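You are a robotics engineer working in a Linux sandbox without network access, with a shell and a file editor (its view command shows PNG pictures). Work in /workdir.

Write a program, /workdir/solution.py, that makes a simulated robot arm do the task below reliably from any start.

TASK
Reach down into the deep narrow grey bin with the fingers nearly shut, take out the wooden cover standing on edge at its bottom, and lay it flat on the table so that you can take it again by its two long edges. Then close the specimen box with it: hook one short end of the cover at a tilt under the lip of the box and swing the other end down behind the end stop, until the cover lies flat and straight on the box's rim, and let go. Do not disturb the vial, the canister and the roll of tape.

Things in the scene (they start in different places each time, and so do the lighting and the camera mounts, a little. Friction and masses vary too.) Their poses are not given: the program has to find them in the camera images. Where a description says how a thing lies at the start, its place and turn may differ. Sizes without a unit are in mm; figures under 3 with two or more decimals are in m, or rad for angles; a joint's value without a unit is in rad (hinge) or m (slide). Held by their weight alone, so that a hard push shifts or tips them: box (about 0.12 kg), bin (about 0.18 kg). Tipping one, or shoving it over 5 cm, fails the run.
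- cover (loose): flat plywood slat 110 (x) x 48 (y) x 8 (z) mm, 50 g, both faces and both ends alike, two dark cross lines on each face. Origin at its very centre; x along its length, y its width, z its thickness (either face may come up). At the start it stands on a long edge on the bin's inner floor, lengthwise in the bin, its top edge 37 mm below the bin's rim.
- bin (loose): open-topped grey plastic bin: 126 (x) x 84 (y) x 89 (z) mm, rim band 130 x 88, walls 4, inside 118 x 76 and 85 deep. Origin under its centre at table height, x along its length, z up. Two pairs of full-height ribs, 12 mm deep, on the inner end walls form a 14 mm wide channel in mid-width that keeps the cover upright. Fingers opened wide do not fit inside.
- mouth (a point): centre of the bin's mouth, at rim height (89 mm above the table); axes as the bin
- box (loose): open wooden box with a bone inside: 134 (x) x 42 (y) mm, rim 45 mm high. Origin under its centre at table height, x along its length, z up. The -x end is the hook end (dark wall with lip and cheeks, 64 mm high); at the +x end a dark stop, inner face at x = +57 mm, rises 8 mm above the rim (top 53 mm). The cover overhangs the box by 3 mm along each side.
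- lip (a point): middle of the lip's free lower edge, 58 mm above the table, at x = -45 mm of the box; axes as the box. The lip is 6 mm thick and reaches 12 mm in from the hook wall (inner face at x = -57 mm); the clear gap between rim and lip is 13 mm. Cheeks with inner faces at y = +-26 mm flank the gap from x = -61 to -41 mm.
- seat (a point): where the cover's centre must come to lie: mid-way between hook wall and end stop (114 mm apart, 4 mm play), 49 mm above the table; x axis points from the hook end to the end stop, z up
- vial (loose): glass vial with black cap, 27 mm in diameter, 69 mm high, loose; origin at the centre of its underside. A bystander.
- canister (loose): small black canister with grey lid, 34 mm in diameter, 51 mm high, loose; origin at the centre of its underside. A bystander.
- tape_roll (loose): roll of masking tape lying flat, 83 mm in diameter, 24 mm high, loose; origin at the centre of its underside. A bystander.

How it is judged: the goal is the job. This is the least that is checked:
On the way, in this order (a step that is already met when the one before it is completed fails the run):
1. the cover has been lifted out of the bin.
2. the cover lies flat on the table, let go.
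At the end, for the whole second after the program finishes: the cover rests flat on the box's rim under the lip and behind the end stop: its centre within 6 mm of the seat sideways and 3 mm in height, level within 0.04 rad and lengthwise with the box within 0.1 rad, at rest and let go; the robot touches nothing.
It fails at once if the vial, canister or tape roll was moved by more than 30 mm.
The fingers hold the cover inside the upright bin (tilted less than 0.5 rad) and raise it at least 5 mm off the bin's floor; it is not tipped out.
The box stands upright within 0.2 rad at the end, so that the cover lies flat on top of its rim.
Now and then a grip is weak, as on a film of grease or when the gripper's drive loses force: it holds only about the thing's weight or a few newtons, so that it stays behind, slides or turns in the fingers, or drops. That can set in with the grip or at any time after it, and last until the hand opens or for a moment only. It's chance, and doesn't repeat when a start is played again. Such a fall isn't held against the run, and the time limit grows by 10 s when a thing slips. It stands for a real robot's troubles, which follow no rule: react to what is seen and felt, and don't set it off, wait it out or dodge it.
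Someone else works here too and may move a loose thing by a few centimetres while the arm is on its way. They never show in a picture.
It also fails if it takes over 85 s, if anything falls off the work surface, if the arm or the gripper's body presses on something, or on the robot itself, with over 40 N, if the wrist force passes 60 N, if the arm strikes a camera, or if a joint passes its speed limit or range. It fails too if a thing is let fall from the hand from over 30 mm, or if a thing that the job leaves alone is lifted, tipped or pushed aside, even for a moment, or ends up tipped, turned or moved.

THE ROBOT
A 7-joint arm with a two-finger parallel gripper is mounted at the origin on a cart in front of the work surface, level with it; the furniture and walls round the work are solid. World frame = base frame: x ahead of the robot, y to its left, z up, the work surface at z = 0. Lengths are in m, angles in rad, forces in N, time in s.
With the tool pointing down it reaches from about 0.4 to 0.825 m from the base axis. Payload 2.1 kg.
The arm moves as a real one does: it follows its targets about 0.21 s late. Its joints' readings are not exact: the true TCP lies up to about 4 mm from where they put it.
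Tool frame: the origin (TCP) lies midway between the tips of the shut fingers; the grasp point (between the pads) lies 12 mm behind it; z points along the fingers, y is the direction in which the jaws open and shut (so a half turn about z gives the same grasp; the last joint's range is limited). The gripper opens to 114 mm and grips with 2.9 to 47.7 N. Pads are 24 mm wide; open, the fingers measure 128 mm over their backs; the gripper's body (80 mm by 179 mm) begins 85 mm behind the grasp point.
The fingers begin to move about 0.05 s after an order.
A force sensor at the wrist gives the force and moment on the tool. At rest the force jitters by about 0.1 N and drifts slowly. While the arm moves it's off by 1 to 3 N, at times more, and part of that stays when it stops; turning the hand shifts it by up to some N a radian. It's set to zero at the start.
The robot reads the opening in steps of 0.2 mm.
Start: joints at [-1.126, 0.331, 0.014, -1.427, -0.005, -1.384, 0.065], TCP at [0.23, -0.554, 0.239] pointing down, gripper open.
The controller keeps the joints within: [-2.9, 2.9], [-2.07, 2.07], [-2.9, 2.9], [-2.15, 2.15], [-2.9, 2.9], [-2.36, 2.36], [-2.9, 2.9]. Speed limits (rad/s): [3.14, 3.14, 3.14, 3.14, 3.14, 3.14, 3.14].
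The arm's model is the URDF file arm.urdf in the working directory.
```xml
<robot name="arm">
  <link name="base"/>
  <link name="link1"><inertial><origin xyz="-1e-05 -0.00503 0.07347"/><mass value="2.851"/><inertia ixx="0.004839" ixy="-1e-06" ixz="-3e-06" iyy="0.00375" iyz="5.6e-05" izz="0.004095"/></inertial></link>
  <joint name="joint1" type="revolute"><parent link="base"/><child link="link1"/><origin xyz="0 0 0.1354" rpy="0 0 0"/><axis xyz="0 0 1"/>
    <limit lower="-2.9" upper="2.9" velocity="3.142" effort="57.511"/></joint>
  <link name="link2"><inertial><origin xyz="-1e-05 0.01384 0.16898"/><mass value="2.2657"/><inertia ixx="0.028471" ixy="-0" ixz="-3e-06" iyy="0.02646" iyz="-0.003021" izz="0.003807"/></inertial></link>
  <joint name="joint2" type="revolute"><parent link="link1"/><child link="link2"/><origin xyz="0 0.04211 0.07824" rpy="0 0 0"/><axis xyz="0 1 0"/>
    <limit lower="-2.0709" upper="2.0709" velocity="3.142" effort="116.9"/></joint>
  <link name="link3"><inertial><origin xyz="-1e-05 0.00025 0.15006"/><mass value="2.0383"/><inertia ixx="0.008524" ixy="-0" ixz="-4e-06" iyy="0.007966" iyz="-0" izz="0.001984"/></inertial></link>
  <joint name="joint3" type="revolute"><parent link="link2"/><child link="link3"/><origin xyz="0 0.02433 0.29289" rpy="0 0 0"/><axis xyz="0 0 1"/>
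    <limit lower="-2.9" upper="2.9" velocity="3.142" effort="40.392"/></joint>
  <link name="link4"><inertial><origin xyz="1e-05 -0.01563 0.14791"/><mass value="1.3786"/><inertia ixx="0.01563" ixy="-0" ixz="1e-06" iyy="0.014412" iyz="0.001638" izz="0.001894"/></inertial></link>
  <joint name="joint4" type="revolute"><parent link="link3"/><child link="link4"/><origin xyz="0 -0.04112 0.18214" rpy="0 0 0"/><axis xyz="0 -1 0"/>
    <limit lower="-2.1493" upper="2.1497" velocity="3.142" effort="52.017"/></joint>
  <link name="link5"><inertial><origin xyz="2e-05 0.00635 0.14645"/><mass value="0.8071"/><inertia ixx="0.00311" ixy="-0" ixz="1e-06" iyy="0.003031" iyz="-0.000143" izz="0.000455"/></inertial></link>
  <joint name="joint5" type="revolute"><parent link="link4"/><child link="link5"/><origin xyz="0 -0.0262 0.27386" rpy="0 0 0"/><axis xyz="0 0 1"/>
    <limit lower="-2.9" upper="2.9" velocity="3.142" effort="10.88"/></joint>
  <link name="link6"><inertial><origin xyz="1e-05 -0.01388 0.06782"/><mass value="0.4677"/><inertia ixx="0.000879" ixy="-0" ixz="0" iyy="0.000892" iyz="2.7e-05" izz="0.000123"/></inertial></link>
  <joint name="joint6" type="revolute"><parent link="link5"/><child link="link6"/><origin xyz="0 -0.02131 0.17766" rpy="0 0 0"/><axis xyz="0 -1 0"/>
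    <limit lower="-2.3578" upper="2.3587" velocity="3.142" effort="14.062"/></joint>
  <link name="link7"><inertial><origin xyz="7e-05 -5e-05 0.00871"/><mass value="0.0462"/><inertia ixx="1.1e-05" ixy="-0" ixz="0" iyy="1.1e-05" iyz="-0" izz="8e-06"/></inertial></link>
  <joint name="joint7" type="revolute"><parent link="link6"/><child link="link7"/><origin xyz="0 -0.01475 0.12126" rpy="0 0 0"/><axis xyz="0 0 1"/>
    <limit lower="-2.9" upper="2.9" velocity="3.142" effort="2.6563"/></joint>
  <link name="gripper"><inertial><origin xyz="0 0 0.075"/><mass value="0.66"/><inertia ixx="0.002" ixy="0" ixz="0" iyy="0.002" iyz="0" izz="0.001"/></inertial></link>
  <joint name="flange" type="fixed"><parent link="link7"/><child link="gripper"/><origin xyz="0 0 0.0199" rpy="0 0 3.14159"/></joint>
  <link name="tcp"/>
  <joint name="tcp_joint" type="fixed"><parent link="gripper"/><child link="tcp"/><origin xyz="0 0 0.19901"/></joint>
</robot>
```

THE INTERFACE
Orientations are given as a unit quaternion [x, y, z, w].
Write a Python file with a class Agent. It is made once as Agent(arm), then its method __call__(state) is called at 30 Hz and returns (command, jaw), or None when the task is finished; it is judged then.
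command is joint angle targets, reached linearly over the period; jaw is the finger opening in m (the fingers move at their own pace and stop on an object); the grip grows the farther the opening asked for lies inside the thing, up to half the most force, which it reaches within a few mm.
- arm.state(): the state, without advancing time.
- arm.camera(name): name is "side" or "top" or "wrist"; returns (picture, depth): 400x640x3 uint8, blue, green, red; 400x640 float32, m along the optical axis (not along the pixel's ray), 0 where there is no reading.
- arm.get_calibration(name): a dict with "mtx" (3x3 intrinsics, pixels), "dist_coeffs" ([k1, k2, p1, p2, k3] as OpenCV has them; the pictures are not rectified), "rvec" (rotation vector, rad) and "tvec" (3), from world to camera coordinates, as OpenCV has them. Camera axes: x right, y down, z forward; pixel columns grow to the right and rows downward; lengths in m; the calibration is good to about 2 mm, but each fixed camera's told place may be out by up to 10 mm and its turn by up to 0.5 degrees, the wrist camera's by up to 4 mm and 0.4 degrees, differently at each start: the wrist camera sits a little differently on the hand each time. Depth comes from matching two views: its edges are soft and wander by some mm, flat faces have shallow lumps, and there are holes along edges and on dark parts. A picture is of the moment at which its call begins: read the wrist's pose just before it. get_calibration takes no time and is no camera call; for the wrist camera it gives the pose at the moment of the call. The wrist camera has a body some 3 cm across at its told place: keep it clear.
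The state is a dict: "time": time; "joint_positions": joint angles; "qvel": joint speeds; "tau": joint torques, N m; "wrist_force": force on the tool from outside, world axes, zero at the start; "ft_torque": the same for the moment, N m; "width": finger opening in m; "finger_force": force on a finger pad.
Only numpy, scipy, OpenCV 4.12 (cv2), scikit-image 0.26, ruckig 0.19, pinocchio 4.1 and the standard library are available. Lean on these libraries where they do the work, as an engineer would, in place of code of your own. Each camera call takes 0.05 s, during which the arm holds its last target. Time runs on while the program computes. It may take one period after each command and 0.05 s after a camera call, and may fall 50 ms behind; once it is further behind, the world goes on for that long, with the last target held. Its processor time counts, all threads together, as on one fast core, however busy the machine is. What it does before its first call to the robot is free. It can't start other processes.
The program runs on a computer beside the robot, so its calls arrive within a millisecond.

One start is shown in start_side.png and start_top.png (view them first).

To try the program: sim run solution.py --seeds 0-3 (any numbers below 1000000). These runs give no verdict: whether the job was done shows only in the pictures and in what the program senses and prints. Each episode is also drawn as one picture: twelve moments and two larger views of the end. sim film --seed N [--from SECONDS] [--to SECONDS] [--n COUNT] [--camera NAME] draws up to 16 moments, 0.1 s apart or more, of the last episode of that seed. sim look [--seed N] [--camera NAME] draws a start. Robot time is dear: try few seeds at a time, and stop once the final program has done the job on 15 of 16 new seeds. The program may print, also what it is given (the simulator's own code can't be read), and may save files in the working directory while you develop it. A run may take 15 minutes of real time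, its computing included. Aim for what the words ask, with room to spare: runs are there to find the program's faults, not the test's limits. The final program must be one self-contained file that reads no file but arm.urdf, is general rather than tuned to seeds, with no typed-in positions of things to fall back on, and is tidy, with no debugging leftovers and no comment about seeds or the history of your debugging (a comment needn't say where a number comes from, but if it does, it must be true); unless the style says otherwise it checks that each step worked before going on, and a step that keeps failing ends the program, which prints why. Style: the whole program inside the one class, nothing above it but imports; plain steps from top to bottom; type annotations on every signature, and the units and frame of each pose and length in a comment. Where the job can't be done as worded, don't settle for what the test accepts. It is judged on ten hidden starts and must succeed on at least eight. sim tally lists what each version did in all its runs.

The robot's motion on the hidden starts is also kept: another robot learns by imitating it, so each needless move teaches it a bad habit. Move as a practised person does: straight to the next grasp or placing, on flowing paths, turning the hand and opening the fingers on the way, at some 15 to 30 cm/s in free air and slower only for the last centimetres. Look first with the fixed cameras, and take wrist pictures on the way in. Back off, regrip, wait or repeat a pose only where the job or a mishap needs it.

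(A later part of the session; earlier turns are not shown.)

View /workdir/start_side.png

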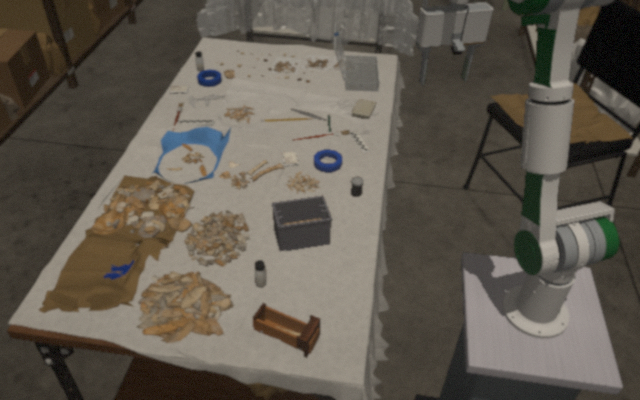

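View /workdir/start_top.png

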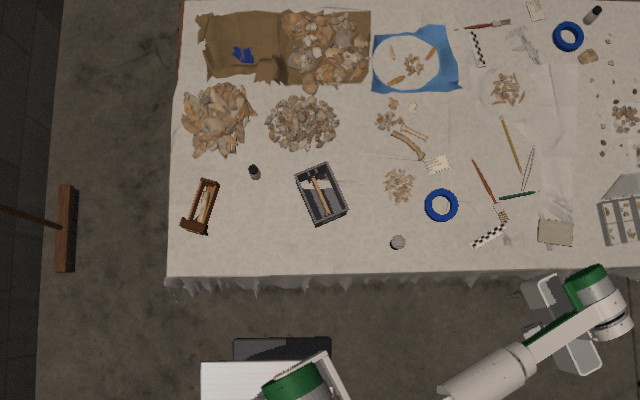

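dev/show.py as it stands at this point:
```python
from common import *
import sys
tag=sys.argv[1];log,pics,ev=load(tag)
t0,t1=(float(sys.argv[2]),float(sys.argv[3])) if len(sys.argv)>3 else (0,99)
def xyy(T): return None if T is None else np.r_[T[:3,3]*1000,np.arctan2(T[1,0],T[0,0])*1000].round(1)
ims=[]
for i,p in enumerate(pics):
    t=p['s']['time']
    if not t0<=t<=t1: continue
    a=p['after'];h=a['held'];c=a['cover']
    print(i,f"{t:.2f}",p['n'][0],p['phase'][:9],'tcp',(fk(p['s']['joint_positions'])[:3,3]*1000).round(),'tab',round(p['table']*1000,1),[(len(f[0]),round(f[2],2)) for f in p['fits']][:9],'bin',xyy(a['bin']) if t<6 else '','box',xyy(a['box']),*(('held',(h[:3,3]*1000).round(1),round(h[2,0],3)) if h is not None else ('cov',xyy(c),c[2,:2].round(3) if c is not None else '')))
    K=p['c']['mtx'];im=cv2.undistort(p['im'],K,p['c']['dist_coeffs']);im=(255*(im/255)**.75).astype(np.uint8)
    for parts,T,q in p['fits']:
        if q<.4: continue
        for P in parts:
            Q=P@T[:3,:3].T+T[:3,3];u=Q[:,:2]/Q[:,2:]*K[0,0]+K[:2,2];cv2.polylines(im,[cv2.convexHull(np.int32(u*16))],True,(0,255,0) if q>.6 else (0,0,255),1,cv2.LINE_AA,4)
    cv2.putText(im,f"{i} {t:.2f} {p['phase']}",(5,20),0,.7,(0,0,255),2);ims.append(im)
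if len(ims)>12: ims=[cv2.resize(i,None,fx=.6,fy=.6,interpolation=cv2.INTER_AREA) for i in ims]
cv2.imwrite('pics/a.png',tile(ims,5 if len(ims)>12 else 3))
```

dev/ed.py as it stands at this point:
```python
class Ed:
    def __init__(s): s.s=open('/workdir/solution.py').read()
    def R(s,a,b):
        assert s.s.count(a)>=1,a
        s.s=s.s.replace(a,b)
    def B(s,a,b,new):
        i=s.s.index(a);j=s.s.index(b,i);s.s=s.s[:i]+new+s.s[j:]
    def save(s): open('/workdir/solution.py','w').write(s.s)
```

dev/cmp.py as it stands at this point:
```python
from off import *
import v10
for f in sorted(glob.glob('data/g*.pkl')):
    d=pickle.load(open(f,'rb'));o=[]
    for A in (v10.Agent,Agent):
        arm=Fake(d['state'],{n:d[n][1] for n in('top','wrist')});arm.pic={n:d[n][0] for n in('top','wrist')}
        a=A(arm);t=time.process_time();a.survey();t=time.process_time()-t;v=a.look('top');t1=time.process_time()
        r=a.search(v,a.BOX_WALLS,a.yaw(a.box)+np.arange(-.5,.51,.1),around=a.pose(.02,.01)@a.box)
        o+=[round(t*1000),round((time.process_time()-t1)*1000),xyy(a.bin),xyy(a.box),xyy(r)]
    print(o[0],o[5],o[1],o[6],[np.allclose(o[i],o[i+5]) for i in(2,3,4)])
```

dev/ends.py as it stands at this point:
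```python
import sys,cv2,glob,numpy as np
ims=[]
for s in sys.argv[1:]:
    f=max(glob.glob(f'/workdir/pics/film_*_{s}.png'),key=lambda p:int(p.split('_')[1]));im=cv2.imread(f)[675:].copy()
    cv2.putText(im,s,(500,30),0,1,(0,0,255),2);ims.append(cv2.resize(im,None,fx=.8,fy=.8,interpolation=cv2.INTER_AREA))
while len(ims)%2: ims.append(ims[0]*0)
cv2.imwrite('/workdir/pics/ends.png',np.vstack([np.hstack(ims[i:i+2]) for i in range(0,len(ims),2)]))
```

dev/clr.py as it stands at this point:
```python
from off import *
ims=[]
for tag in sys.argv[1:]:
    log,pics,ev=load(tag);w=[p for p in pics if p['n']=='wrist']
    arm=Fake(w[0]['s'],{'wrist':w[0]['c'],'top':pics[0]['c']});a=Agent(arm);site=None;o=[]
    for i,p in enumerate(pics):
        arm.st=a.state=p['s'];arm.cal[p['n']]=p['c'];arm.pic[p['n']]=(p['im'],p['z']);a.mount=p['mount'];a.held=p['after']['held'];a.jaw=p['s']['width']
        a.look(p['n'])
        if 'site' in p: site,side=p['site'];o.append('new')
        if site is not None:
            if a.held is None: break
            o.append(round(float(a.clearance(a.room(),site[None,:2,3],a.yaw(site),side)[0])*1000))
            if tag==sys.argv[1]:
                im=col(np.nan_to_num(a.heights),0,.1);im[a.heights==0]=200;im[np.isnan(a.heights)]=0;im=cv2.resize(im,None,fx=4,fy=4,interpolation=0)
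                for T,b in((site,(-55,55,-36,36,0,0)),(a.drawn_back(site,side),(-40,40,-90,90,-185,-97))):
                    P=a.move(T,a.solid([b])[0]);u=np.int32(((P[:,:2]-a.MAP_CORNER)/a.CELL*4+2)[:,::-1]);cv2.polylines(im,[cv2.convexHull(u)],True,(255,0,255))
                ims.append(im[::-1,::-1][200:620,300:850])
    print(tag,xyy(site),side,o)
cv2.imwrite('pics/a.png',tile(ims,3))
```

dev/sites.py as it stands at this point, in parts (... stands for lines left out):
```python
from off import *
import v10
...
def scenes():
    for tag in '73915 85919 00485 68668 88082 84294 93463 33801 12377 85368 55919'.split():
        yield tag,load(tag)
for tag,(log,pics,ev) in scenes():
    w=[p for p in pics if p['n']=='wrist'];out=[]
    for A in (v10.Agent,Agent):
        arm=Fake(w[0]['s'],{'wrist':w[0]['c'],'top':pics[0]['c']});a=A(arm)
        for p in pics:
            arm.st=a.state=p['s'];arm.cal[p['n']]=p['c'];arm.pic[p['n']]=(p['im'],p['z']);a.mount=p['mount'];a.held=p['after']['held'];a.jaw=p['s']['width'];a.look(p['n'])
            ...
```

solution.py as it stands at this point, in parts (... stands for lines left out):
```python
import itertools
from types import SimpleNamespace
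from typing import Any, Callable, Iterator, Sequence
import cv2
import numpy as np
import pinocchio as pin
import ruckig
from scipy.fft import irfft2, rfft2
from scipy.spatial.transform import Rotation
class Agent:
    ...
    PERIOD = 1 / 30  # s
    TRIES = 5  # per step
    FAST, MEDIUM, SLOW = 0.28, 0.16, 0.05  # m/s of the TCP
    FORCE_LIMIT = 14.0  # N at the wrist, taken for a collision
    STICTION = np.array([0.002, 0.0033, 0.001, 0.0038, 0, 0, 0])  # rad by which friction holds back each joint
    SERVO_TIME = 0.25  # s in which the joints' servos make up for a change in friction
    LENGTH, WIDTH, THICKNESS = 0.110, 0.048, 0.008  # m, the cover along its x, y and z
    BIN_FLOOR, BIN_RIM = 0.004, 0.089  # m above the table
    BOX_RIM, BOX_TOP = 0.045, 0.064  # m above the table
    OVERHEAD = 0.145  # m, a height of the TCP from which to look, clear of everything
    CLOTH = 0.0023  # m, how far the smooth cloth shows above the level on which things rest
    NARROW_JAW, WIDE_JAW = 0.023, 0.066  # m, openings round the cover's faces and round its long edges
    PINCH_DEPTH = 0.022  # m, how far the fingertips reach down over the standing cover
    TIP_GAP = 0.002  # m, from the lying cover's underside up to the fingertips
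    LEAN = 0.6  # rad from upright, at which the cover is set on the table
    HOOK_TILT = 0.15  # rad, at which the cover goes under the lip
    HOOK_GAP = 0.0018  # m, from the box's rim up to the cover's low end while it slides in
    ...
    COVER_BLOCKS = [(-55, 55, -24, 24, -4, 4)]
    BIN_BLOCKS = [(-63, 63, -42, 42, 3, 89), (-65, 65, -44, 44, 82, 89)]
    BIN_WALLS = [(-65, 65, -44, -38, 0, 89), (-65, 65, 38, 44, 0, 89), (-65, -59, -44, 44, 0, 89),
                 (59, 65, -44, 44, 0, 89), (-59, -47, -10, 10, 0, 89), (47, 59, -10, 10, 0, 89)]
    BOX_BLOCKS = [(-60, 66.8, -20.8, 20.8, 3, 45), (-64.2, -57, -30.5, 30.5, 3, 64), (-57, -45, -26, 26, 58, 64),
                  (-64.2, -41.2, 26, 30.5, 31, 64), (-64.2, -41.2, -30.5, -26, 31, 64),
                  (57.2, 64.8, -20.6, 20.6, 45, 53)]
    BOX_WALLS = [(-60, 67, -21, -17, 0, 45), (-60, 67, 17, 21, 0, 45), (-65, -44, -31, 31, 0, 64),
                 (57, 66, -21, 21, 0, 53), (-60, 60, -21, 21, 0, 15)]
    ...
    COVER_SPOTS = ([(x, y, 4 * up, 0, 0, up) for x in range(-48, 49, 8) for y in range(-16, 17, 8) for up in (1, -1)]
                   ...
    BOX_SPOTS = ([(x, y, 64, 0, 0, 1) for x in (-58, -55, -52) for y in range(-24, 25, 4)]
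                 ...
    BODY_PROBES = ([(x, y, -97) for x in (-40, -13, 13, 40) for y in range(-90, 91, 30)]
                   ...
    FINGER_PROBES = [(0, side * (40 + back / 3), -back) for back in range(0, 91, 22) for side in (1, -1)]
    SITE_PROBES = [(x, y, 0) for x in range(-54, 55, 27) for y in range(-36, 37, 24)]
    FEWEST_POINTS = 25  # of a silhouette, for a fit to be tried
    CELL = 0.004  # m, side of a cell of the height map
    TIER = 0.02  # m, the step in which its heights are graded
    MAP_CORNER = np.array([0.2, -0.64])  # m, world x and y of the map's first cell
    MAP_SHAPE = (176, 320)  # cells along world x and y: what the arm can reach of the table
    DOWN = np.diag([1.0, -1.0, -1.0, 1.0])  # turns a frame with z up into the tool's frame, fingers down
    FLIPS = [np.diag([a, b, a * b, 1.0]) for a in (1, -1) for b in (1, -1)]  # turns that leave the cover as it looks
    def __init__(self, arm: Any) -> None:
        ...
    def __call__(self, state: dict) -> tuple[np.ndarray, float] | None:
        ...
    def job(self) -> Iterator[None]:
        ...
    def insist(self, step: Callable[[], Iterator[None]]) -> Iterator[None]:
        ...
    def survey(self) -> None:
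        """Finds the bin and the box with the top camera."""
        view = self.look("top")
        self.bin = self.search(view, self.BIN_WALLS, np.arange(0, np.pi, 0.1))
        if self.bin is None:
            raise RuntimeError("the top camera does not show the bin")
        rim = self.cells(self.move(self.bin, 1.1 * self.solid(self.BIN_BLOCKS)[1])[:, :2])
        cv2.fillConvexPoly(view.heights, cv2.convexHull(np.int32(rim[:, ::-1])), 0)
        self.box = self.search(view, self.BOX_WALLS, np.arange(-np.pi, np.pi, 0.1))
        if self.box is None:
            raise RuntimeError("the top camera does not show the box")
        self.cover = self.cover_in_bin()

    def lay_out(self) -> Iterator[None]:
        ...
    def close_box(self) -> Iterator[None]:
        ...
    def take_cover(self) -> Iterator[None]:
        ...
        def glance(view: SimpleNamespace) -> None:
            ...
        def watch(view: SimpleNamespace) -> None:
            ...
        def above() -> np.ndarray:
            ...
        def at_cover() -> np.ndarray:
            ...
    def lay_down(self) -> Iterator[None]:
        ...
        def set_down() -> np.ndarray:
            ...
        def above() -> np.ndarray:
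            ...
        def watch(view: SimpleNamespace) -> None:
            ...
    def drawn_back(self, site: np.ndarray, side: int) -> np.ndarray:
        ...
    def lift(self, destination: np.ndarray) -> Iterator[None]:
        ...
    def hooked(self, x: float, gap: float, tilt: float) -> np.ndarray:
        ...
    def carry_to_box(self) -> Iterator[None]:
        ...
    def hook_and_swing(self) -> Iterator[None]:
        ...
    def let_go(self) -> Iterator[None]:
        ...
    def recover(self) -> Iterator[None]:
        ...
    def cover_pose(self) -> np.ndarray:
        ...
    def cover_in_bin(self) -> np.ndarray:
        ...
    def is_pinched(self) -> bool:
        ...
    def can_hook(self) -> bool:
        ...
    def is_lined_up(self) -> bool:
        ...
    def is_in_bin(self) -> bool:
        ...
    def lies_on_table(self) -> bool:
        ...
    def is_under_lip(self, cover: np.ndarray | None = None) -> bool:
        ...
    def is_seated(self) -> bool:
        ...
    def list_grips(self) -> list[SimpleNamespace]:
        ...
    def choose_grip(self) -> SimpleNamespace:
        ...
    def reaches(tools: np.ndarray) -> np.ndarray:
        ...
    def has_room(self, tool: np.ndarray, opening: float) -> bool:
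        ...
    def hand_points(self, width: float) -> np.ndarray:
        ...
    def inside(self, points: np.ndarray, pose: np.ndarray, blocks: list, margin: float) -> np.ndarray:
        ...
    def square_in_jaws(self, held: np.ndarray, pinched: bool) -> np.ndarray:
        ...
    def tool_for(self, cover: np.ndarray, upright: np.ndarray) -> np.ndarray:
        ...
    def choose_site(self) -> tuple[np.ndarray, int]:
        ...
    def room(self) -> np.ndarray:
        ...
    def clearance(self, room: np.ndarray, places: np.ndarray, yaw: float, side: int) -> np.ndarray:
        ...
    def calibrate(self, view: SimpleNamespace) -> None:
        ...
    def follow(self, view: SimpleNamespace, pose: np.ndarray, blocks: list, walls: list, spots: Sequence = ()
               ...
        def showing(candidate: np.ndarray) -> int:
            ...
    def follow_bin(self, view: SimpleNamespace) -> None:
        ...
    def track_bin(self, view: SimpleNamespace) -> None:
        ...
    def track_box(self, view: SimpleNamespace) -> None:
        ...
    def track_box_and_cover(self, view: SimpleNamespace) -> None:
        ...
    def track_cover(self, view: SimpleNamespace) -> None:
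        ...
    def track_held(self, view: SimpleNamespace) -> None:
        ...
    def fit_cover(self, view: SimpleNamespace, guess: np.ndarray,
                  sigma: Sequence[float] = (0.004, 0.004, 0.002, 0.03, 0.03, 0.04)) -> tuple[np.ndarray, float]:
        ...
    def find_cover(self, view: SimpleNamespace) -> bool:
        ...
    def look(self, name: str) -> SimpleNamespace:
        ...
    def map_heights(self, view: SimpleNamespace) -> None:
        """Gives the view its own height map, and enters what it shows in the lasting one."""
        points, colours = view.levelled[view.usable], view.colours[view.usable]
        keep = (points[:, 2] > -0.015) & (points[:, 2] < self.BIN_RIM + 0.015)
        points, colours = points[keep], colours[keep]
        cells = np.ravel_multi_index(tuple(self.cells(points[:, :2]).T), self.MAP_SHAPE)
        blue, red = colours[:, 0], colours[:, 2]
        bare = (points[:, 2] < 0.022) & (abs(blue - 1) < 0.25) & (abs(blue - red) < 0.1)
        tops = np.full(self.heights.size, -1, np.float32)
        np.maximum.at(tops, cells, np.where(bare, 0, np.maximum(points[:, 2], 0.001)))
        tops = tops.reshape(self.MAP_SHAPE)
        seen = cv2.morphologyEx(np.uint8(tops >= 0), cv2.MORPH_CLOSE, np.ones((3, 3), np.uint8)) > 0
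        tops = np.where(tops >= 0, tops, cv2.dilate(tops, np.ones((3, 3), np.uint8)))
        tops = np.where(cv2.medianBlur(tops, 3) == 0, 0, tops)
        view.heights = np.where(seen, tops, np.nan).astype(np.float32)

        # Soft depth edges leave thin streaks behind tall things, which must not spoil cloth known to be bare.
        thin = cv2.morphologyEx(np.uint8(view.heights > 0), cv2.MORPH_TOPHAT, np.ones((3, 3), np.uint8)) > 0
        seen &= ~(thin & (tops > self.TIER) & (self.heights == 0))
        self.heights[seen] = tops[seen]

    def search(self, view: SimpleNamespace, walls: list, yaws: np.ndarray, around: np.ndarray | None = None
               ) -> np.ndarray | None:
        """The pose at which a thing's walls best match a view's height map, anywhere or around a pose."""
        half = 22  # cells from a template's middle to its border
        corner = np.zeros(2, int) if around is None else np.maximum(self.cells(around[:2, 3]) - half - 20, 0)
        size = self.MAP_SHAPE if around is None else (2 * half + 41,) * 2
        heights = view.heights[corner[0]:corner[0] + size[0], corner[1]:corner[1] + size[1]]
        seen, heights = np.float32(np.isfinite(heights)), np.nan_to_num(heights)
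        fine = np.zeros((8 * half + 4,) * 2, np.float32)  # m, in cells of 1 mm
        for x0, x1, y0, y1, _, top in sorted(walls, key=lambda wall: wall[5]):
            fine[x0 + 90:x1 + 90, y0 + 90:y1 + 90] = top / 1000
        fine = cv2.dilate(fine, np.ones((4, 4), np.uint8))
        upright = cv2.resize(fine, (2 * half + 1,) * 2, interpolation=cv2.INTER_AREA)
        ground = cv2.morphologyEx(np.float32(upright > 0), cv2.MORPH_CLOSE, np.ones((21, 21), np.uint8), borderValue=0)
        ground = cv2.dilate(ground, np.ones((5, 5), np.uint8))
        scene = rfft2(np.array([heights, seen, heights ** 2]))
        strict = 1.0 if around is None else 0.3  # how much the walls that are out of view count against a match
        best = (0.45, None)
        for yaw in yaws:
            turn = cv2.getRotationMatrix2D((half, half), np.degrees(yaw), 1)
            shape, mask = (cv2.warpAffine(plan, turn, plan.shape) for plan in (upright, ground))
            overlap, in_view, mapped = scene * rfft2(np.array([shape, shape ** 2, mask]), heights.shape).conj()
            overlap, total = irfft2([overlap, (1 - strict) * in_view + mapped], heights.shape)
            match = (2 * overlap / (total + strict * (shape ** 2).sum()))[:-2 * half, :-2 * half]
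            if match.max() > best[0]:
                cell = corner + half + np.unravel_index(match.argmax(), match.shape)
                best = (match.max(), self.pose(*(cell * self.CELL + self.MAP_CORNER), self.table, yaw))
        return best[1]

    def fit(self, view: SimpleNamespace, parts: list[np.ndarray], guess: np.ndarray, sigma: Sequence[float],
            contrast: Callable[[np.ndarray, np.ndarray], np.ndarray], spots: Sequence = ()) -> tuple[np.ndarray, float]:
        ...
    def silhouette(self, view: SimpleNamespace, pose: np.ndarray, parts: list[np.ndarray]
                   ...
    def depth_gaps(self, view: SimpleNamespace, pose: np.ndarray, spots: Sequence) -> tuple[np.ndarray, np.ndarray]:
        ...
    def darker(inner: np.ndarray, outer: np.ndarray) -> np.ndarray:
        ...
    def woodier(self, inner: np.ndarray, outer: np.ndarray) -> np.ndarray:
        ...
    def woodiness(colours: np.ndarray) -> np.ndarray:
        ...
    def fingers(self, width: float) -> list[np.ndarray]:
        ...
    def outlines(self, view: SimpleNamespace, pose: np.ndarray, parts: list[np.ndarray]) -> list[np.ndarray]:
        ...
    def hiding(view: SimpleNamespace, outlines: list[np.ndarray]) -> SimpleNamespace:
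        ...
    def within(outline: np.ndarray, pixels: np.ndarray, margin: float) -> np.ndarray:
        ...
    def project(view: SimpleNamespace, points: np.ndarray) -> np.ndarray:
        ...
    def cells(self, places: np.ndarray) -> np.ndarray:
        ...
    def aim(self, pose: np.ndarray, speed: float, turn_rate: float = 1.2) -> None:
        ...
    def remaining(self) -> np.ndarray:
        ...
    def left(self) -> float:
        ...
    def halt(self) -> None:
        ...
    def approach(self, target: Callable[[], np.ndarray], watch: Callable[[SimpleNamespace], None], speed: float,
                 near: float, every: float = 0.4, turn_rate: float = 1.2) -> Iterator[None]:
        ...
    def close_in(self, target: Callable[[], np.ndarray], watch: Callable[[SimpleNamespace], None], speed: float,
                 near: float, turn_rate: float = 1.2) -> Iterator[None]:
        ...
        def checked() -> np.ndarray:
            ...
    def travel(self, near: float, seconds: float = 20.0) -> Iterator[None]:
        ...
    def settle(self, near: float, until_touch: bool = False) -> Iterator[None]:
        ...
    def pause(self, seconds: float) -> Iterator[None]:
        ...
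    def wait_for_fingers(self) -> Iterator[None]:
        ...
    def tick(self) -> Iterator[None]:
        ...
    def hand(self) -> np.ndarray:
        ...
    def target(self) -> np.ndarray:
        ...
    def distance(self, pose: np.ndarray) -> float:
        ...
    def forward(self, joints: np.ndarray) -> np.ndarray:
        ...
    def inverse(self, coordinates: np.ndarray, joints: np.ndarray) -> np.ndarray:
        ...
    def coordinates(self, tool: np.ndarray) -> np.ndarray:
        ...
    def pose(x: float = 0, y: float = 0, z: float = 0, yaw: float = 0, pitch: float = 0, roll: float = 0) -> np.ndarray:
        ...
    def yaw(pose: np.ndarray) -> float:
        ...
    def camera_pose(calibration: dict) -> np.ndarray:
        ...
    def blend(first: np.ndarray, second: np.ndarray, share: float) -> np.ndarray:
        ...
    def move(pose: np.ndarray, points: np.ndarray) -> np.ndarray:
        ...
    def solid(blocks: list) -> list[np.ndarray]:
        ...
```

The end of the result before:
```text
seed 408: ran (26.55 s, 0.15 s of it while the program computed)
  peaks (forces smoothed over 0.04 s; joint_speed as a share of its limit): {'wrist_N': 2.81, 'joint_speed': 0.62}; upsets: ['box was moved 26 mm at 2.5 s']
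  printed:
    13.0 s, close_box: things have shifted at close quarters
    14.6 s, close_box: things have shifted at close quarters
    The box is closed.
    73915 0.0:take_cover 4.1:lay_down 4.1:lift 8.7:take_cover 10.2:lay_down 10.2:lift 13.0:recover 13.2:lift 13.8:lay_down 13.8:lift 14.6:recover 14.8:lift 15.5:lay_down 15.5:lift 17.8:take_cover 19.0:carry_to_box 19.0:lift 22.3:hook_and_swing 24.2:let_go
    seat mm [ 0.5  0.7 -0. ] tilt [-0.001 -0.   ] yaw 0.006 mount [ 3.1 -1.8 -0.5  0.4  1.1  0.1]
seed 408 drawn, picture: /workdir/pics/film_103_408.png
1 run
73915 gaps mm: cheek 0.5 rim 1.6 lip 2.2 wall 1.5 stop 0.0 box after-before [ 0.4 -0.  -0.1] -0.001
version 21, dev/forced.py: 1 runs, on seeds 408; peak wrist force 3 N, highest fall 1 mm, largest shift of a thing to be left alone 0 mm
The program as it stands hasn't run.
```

```bash
cd /workdir && sed -i 's/if a.held is None: break/if a.held is None: site=None;continue/; s/if tag==sys.argv\[1\]:/if tag==sys.argv[1] and p["s"]["time"]>10:/; s/\[200:620,300:850\]/[120:620,450:1000]/; s/tile(ims,3)/tile(ims[:12],4)/' dev/clr.py && sed -i 's/    print(tag,xyy(site),side,o)/    print(tag,o)/' dev/clr.py && python3 dev/show.py 73915 10 17 | cut -c1-200; python3 dev/clr.py 73915
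```

View /workdir/pics/a.png

```text
16 10.24 t lay_down tcp [454.  30.   1.] tab -1.7 [] bin  box [ 557.   102.6   -2.  -383.4] held [-29.9   0.   -0.9] -0.0
17 11.29 w lift tcp [460.  22. 105.] tab -2.0 [(1, 1.0), (6, 1.0)] bin  box [ 557.2  102.4   -2.3 -384. ] held [-30.6  -0.2  -0.9] -0.003
18 11.74 w lift tcp [522. -48. 114.] tab -2.1 [(1, 1.0), (6, 1.0)] bin  box [ 557.1  102.4   -2.5 -384.1] held [-30.7  -0.3  -0.9] -0.002
19 12.19 w lift tcp [ 595. -134.  115.] tab -2.3 [(1, 1.0), (6, 1.0)] bin  box [ 556.9  102.6   -2.9 -384.2] held [-30.7  -0.2  -0.8] -0.004
20 12.64 w lift tcp [ 661. -215.  112.] tab -2.7 [(1, 1.0), (6, 1.0)] bin  box [ 557.2  102.7   -2.9 -384.1] held [-30.8  -0.2  -0.7] -0.001
21 12.99 w lift tcp [ 677. -232.   76.] tab -2.6 [(1, 1.0)] bin  box [ 557.2  102.7   -2.9 -384.1] held [-30.7  -0.3  -0.7] -0.001
22 13.78 w lift tcp [ 678. -233.   97.] tab -2.7 [(1, 0.99)] bin  box [ 557.2  102.7   -2.9 -384.1] held [-30.8  -0.3  -0.5] 0.001
23 13.82 t lay_down tcp [ 678. -233.   99.] tab -2.7 [] bin  box [ 557.2  102.7   -2.9 -384.1] held [-30.8  -0.3  -0.5] 0.001
24 14.24 w lift tcp [ 678. -233.  101.] tab -2.7 [(1, 1.0)] bin  box [ 557.2  102.7   -2.9 -384.1] held [-30.8  -0.3  -0.6] 0.0
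25 14.59 w lift tcp [ 680. -241.   61.] tab -2.7 [(1, 1.0)] bin  box [ 557.2  102.7   -2.9 -384.1] held [-30.7  -0.3  -0.7] -0.004
26 15.47 w lift tcp [ 681. -241.   97.] tab -2.8 [(1, 1.0)] bin  box [ 557.2  102.7   -2.9 -384.1] held [-30.8  -0.3  -0.7] 0.001
27 15.53 t lay_down tcp [ 681. -241.  100.] tab -2.8 [] bin  box [ 557.2  102.7   -2.9 -384.1] held [-30.8  -0.3  -0.7] 0.001
28 15.94 w lift tcp [ 680. -242.   99.] tab -2.7 [(1, 1.0)] bin  box [ 557.2  102.7   -2.9 -384.1] held [-30.8  -0.3  -0.7] 0.001
29 16.29 w lift tcp [ 677. -246.   57.] tab -2.7 [(1, 1.0)] bin  box [ 557.2  102.7   -2.9 -384.1] held [-30.8  -0.3  -0.5] 0.003
73915 ['new', 19, 24, 17, 25, 20, 'new', 26, 26, 26, 21, 22, 'new', 20, 16, 'new', 27, 27, 'new', 22, 22, 'new', 26, 28, 15]
```

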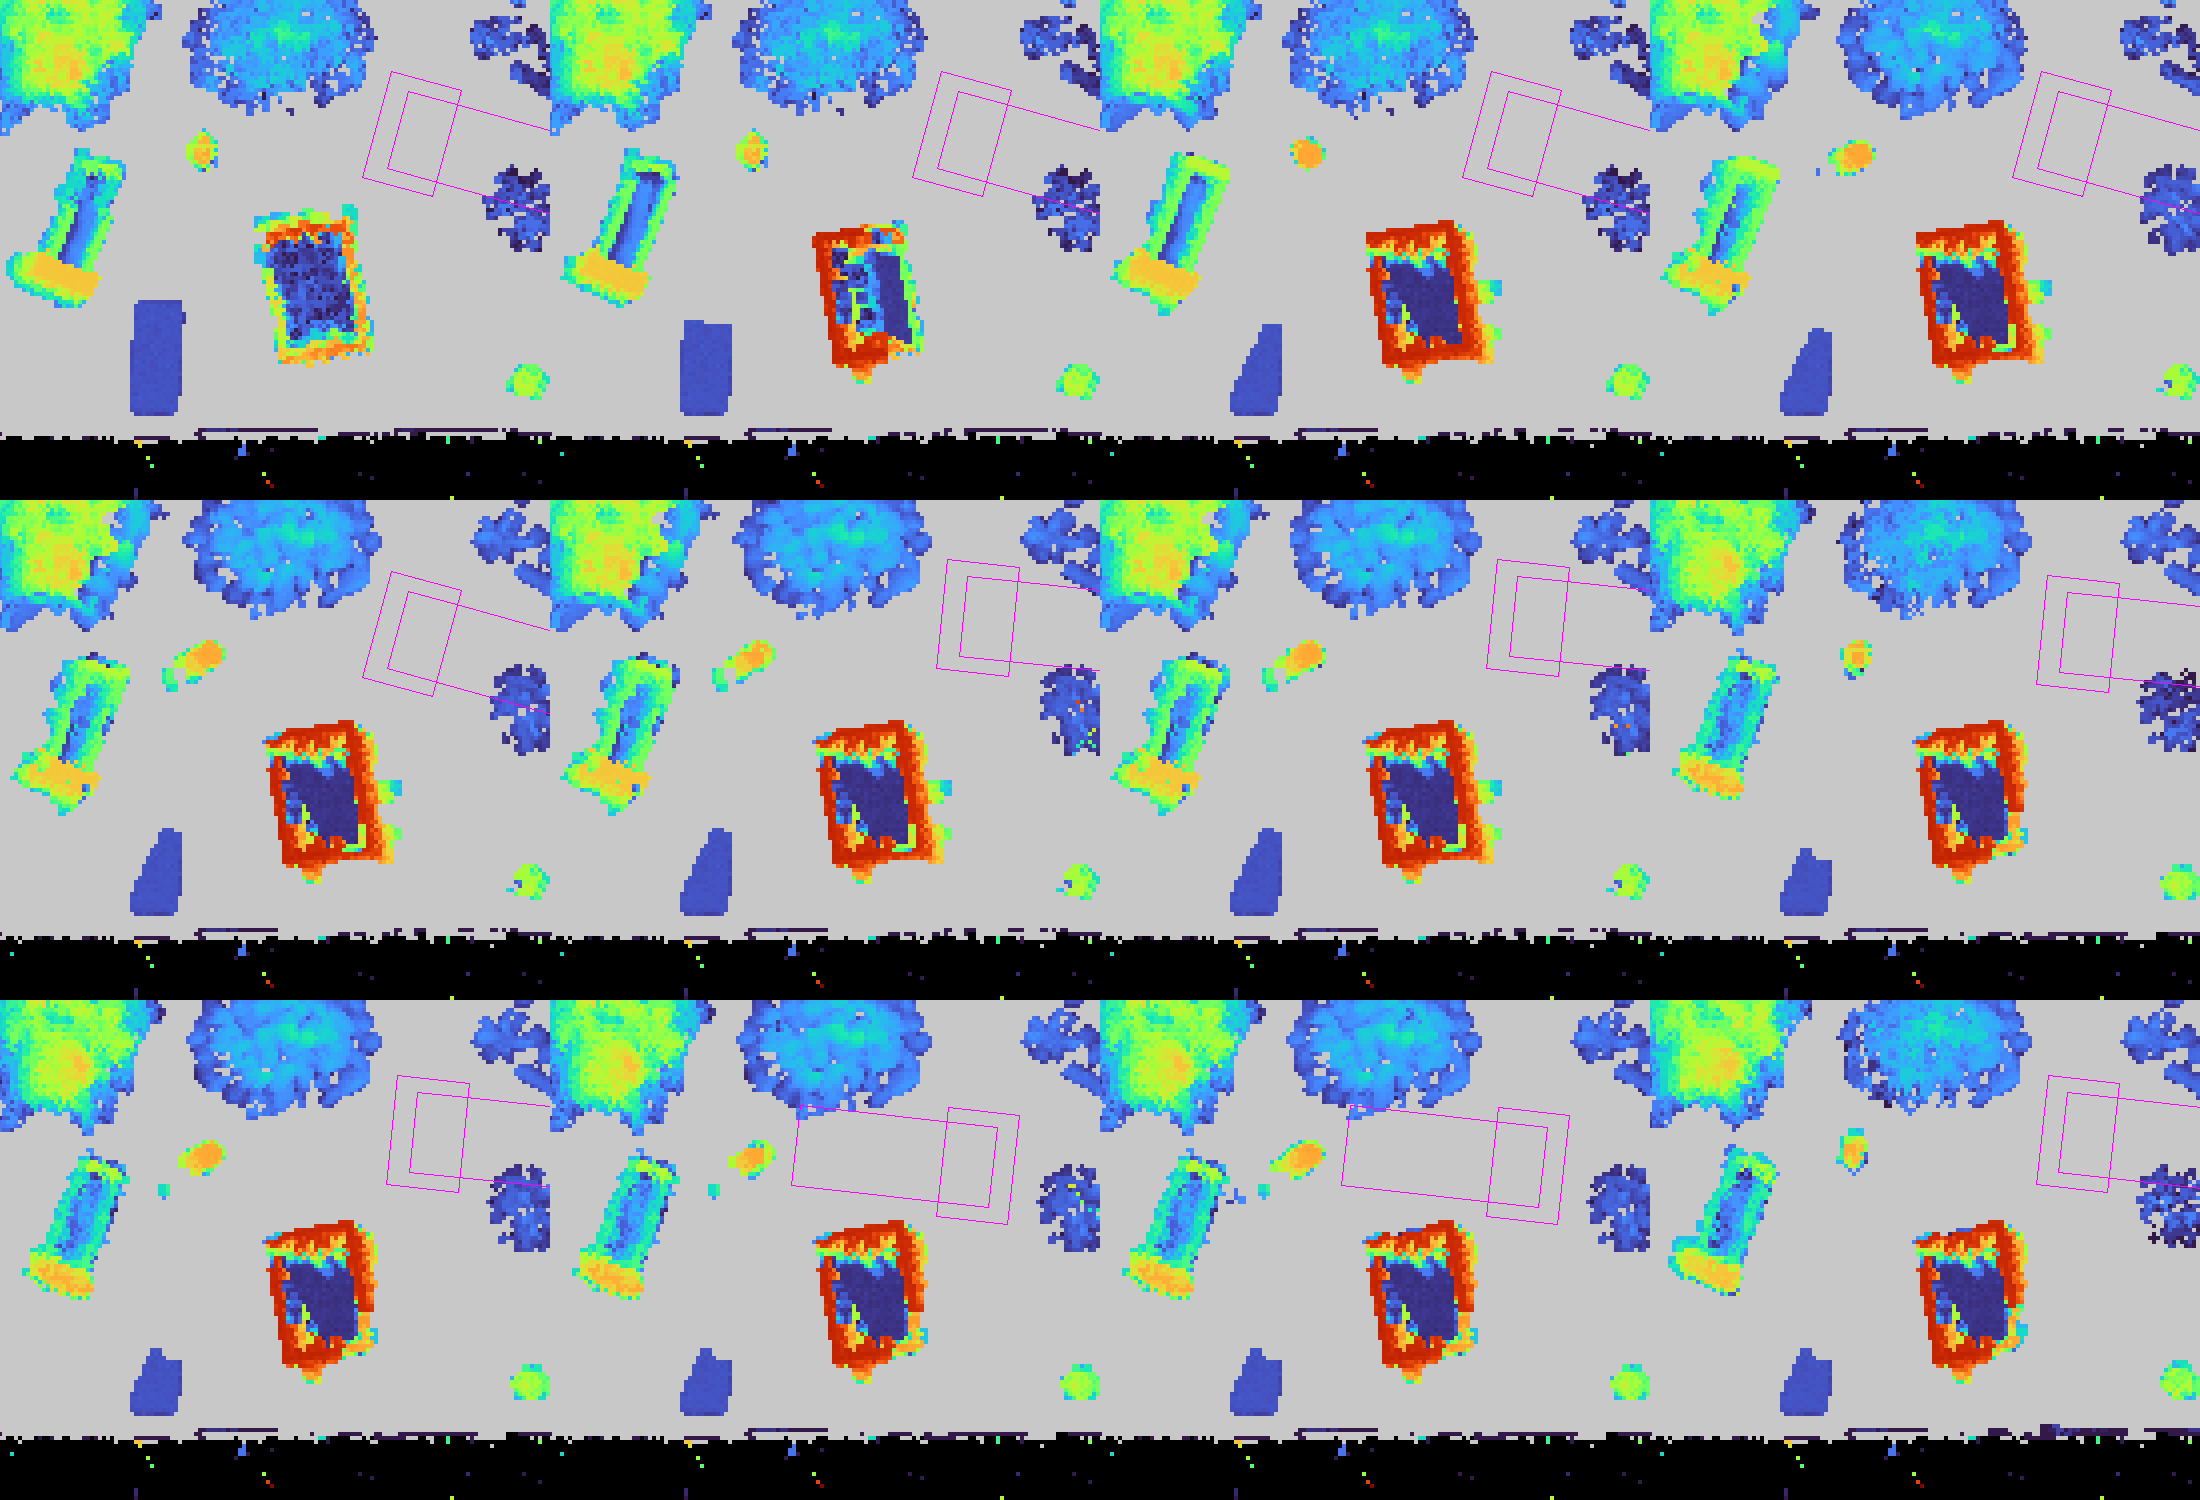

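```bash
cd /workdir && cp solution.py dev/v10.py && python3 - <<'E'
import sys;sys.path.insert(0,'dev')
from ed import Ed
e=Ed()
e.B("        rim = self.cells(self.move(self.bin, 1.1","        self.box = self.search(",
"        self.paint(view.heights, self.bin, [(-72, 72, -48, 48, 0, 0)])  # so that it is not taken for the box\n")
e.B("        # Soft depth edges leave thin streaks","    def search(",
'''        # Soft depth edges and stray readings leave thin, tall marks, which must not spoil ground known to be low.
        thin = cv2.morphologyEx(np.uint8(view.heights > self.TIER), cv2.MORPH_TOPHAT, np.ones((3, 3), np.uint8)) > 0
        seen &= ~(thin & (self.heights < self.TIER))
        self.heights[seen] = tops[seen]
        for pose, blocks in ((self.bin, self.BIN_BLOCKS), (self.box, self.BOX_BLOCKS)):
            if pose is not None:
                self.paint(self.heights, pose, blocks)

    def paint(self, heights: np.ndarray, pose: np.ndarray, blocks: list) -> None:
        """Enters the tops of the blocks (mm) of a thing at a pose in a height map."""
        for corners in sorted(self.solid(blocks), key=lambda block: block[:, 2].max()):
            cells = self.cells(self.move(pose, corners)[:, :2])
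            cv2.fillConvexPoly(heights, cv2.convexHull(np.int32(cells[:, ::-1])), corners[:, 2].max())

''')
e.save()
E
sed -i "s/a.jaw=p\['s'\]\['width'\]\$/a.jaw=p['s']['width'];a.bin,a.box=(pics[i-1]['after']['bin'],pics[i-1]['after']['box']) if i else (None,None)/; s/if 'site' in p: site/if 'site' in p and p['n']=='top': site/" dev/clr.py
sed -i "s/a.jaw=p\['s'\]\['width'\];a.look(p\['n'\])/a.jaw=p['s']['width'];a.look(p['n']);a.bin,a.box=p['after']['bin'],p['after']['box']/" dev/sites.py
OPENBLAS_NUM_THREADS=1 python3 dev/cmp.py; OPENBLAS_NUM_THREADS=1 python3 dev/sites.py; python3 dev/clr.py 73915 85919 00485 68668 88082 84294 93463; python3 -m pyflakes solution.py; awk '{ if (length($0)>120) print FNR": "$0 }' solution.py
```

View /workdir/pics/a.png

```text
132 125 5 4 [True, True, True]
127 126 4 4 [True, True, True]
125 119 5 4 [True, True, True]
121 128 4 5 [True, True, True]
132 124 4 4 [True, True, True]
123 125 4 4 [True, True, True]
126 124 4 5 [True, True, True]
125 134 4 4 [True, True, True]
73915 [456.     16.      0.      1.374] -1 clear 25 detour 40 | 73915 [456.     16.      0.      1.374] -1 clear 25 detour 40 | 
85919 [456.     80.      0.      0.007] -1 clear 27 detour 53 | 85919 [456.     64.      0.      0.207] -1 clear 27 detour 50 | 
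00485 [456.    -48.      0.      1.096] -1 clear 30 detour 21 | 00485 [472.    -64.      0.      1.096] -1 clear 27 detour 12 | 
68668 [456.     32.      0.      0.618] -1 clear 31 detour 25 | 68668 [456.     32.      0.      0.618] -1 clear 31 detour 25 | 
88082 [504.     48.      0.      0.365] -1 clear 30 detour 2 | 88082 [504.     48.      0.      0.365] -1 clear 30 detour 2 | 
84294 [504.      0.      0.     -0.251] -1 clear 42 detour 0 | 84294 [504.      0.      0.     -0.251] -1 clear 42 detour 0 | 
93463 [520.     32.      0.     -0.271] -1 clear 22 detour 2 | 93463 [520.     32.      0.     -0.271] -1 clear 22 detour 2 | 
33801 [456.     32.      0.      0.118] -1 clear 33 detour 47 | 33801 [456.     32.      0.      0.118] -1 clear 33 detour 47 | 
12377 [520.      0.      0.      0.642] -1 clear 32 detour 6 | 12377 [520.     16.      0.      0.642] -1 clear 32 detour 5 | 
85368 [504.     32.      0.     -0.269] -1 clear 28 detour 1 | 85368 [504.     32.      0.     -0.269] -1 clear 28 detour 1 | 
55919 [ 616.    -208.       0.       0.188] -1 clear 27 detour 234 | 55919 [ 616.    -208.       0.       0.188] -1 clear 27 detour 234 | 
73915 ['new', 19, 20, 17, 23, 20, 'new', 26, 26, 26, 21, 22, 22, 22, 'new', 27, 27, 27, 27, 'new', 26, 28, 28]
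85919 ['new', 16, 8, 8, 11, 11, 9, 11]
00485 ['new', 23, 15, 19, 23, 23]
68668 ['new', 32, 20, 32, 32, 32]
88082 ['new', 22, 23, 23, 23, 23, 23]
84294 ['new', 46, 46, 47, 41, 37]
93463 ['new', 30, 33, 34, 30, 30]
```

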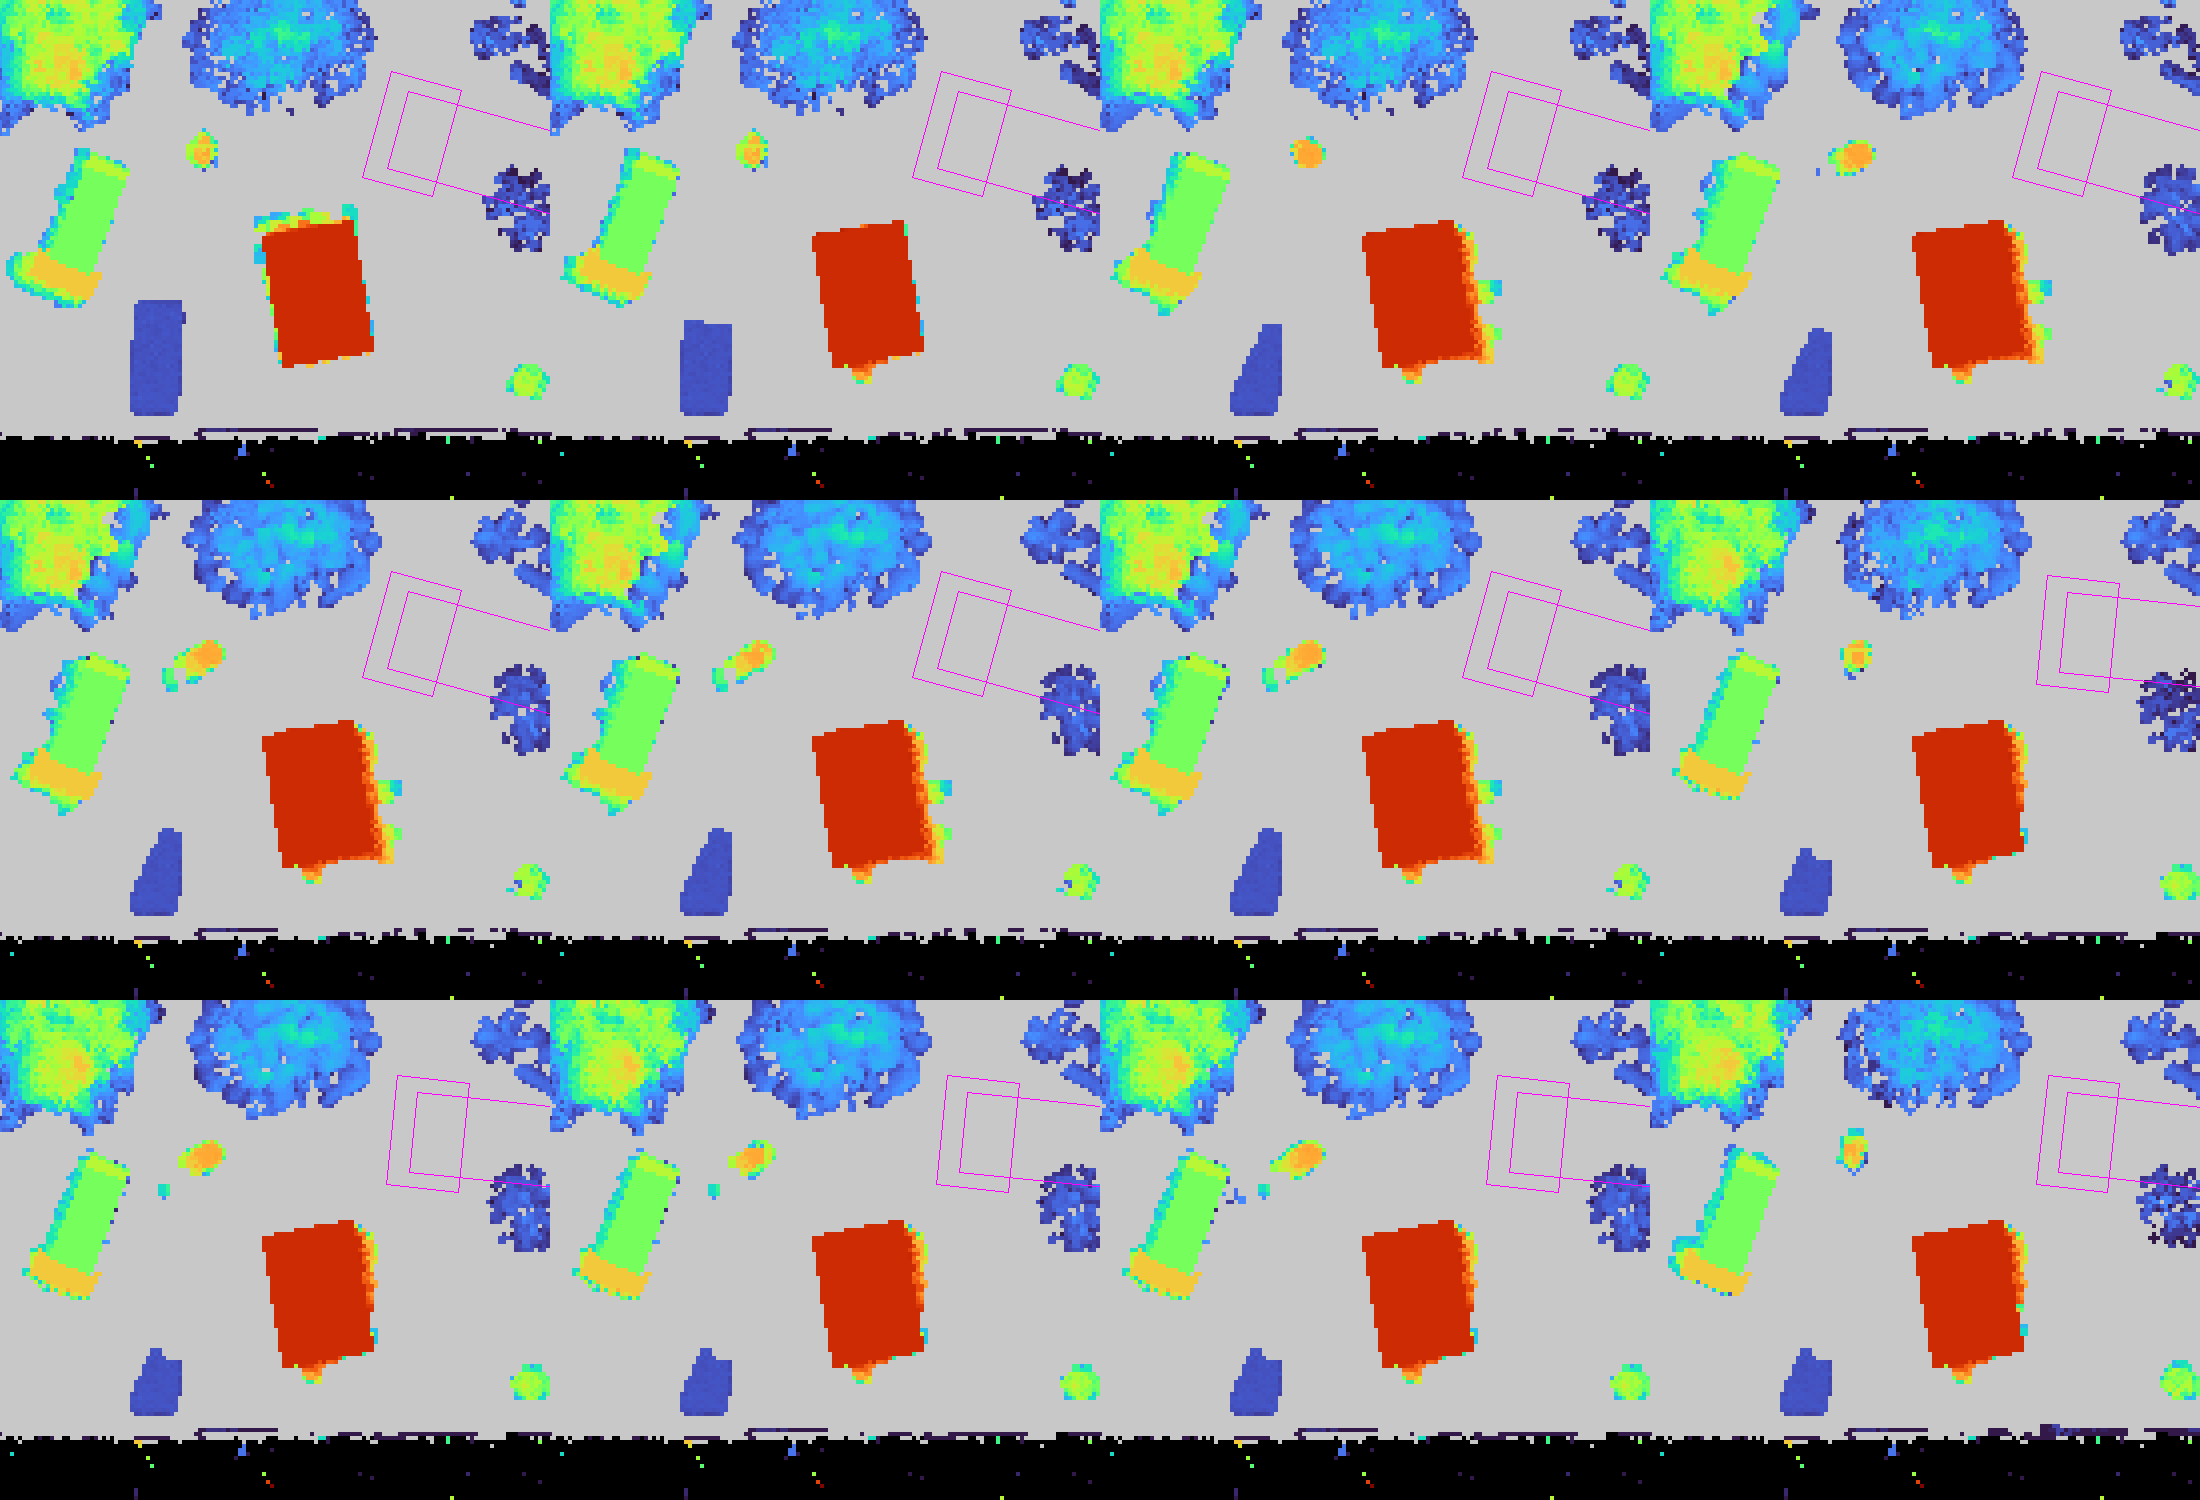

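```bash
cd /workdir && md5sum solution.py; sim run solution.py --seeds 600-603 | grep -v drawn; python3 dev/ends.py 600 601 602 603; sim tally | tail -1
```

View /workdir/pics/ends.png

```text
1f3227a133ea99ca755843a96ce29510  solution.py
seed 600: ran (16.19 s, 0.09 s of it while the program computed)
  peaks (forces smoothed over 0.04 s; joint_speed as a share of its limit): {'wrist_N': 1.54, 'joint_speed': 0.43}
  printed:
    The box is closed.
seed 601: ran (18.59 s, 0.11 s of it while the program computed)
  peaks (forces smoothed over 0.04 s; joint_speed as a share of its limit): {'wrist_N': 1.43, 'joint_speed': 0.47}
  printed:
    4.3 s, lay_out: the cover slipped out of the fingers
    The box is closed.
seed 602: ran (18.24 s, 0.17 s of it while the program computed)
  peaks (forces smoothed over 0.04 s; joint_speed as a share of its limit): {'wrist_N': 1.82, 'joint_speed': 0.33}
  printed:
    The box is closed.
seed 603: ran (18.54 s, 0.09 s of it while the program computed)
  peaks (forces smoothed over 0.04 s; joint_speed as a share of its limit): {'wrist_N': 3.01, 'joint_speed': 0.47}
  printed:
    6.9 s, lay_out: things have shifted at close quarters
    The box is closed.
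4 run
version 22, solution.py as it stands: 4 runs, on seeds 600-603; peak wrist force 3 N, highest fall 1 mm, largest shift of a thing to be left alone 0 mm
```

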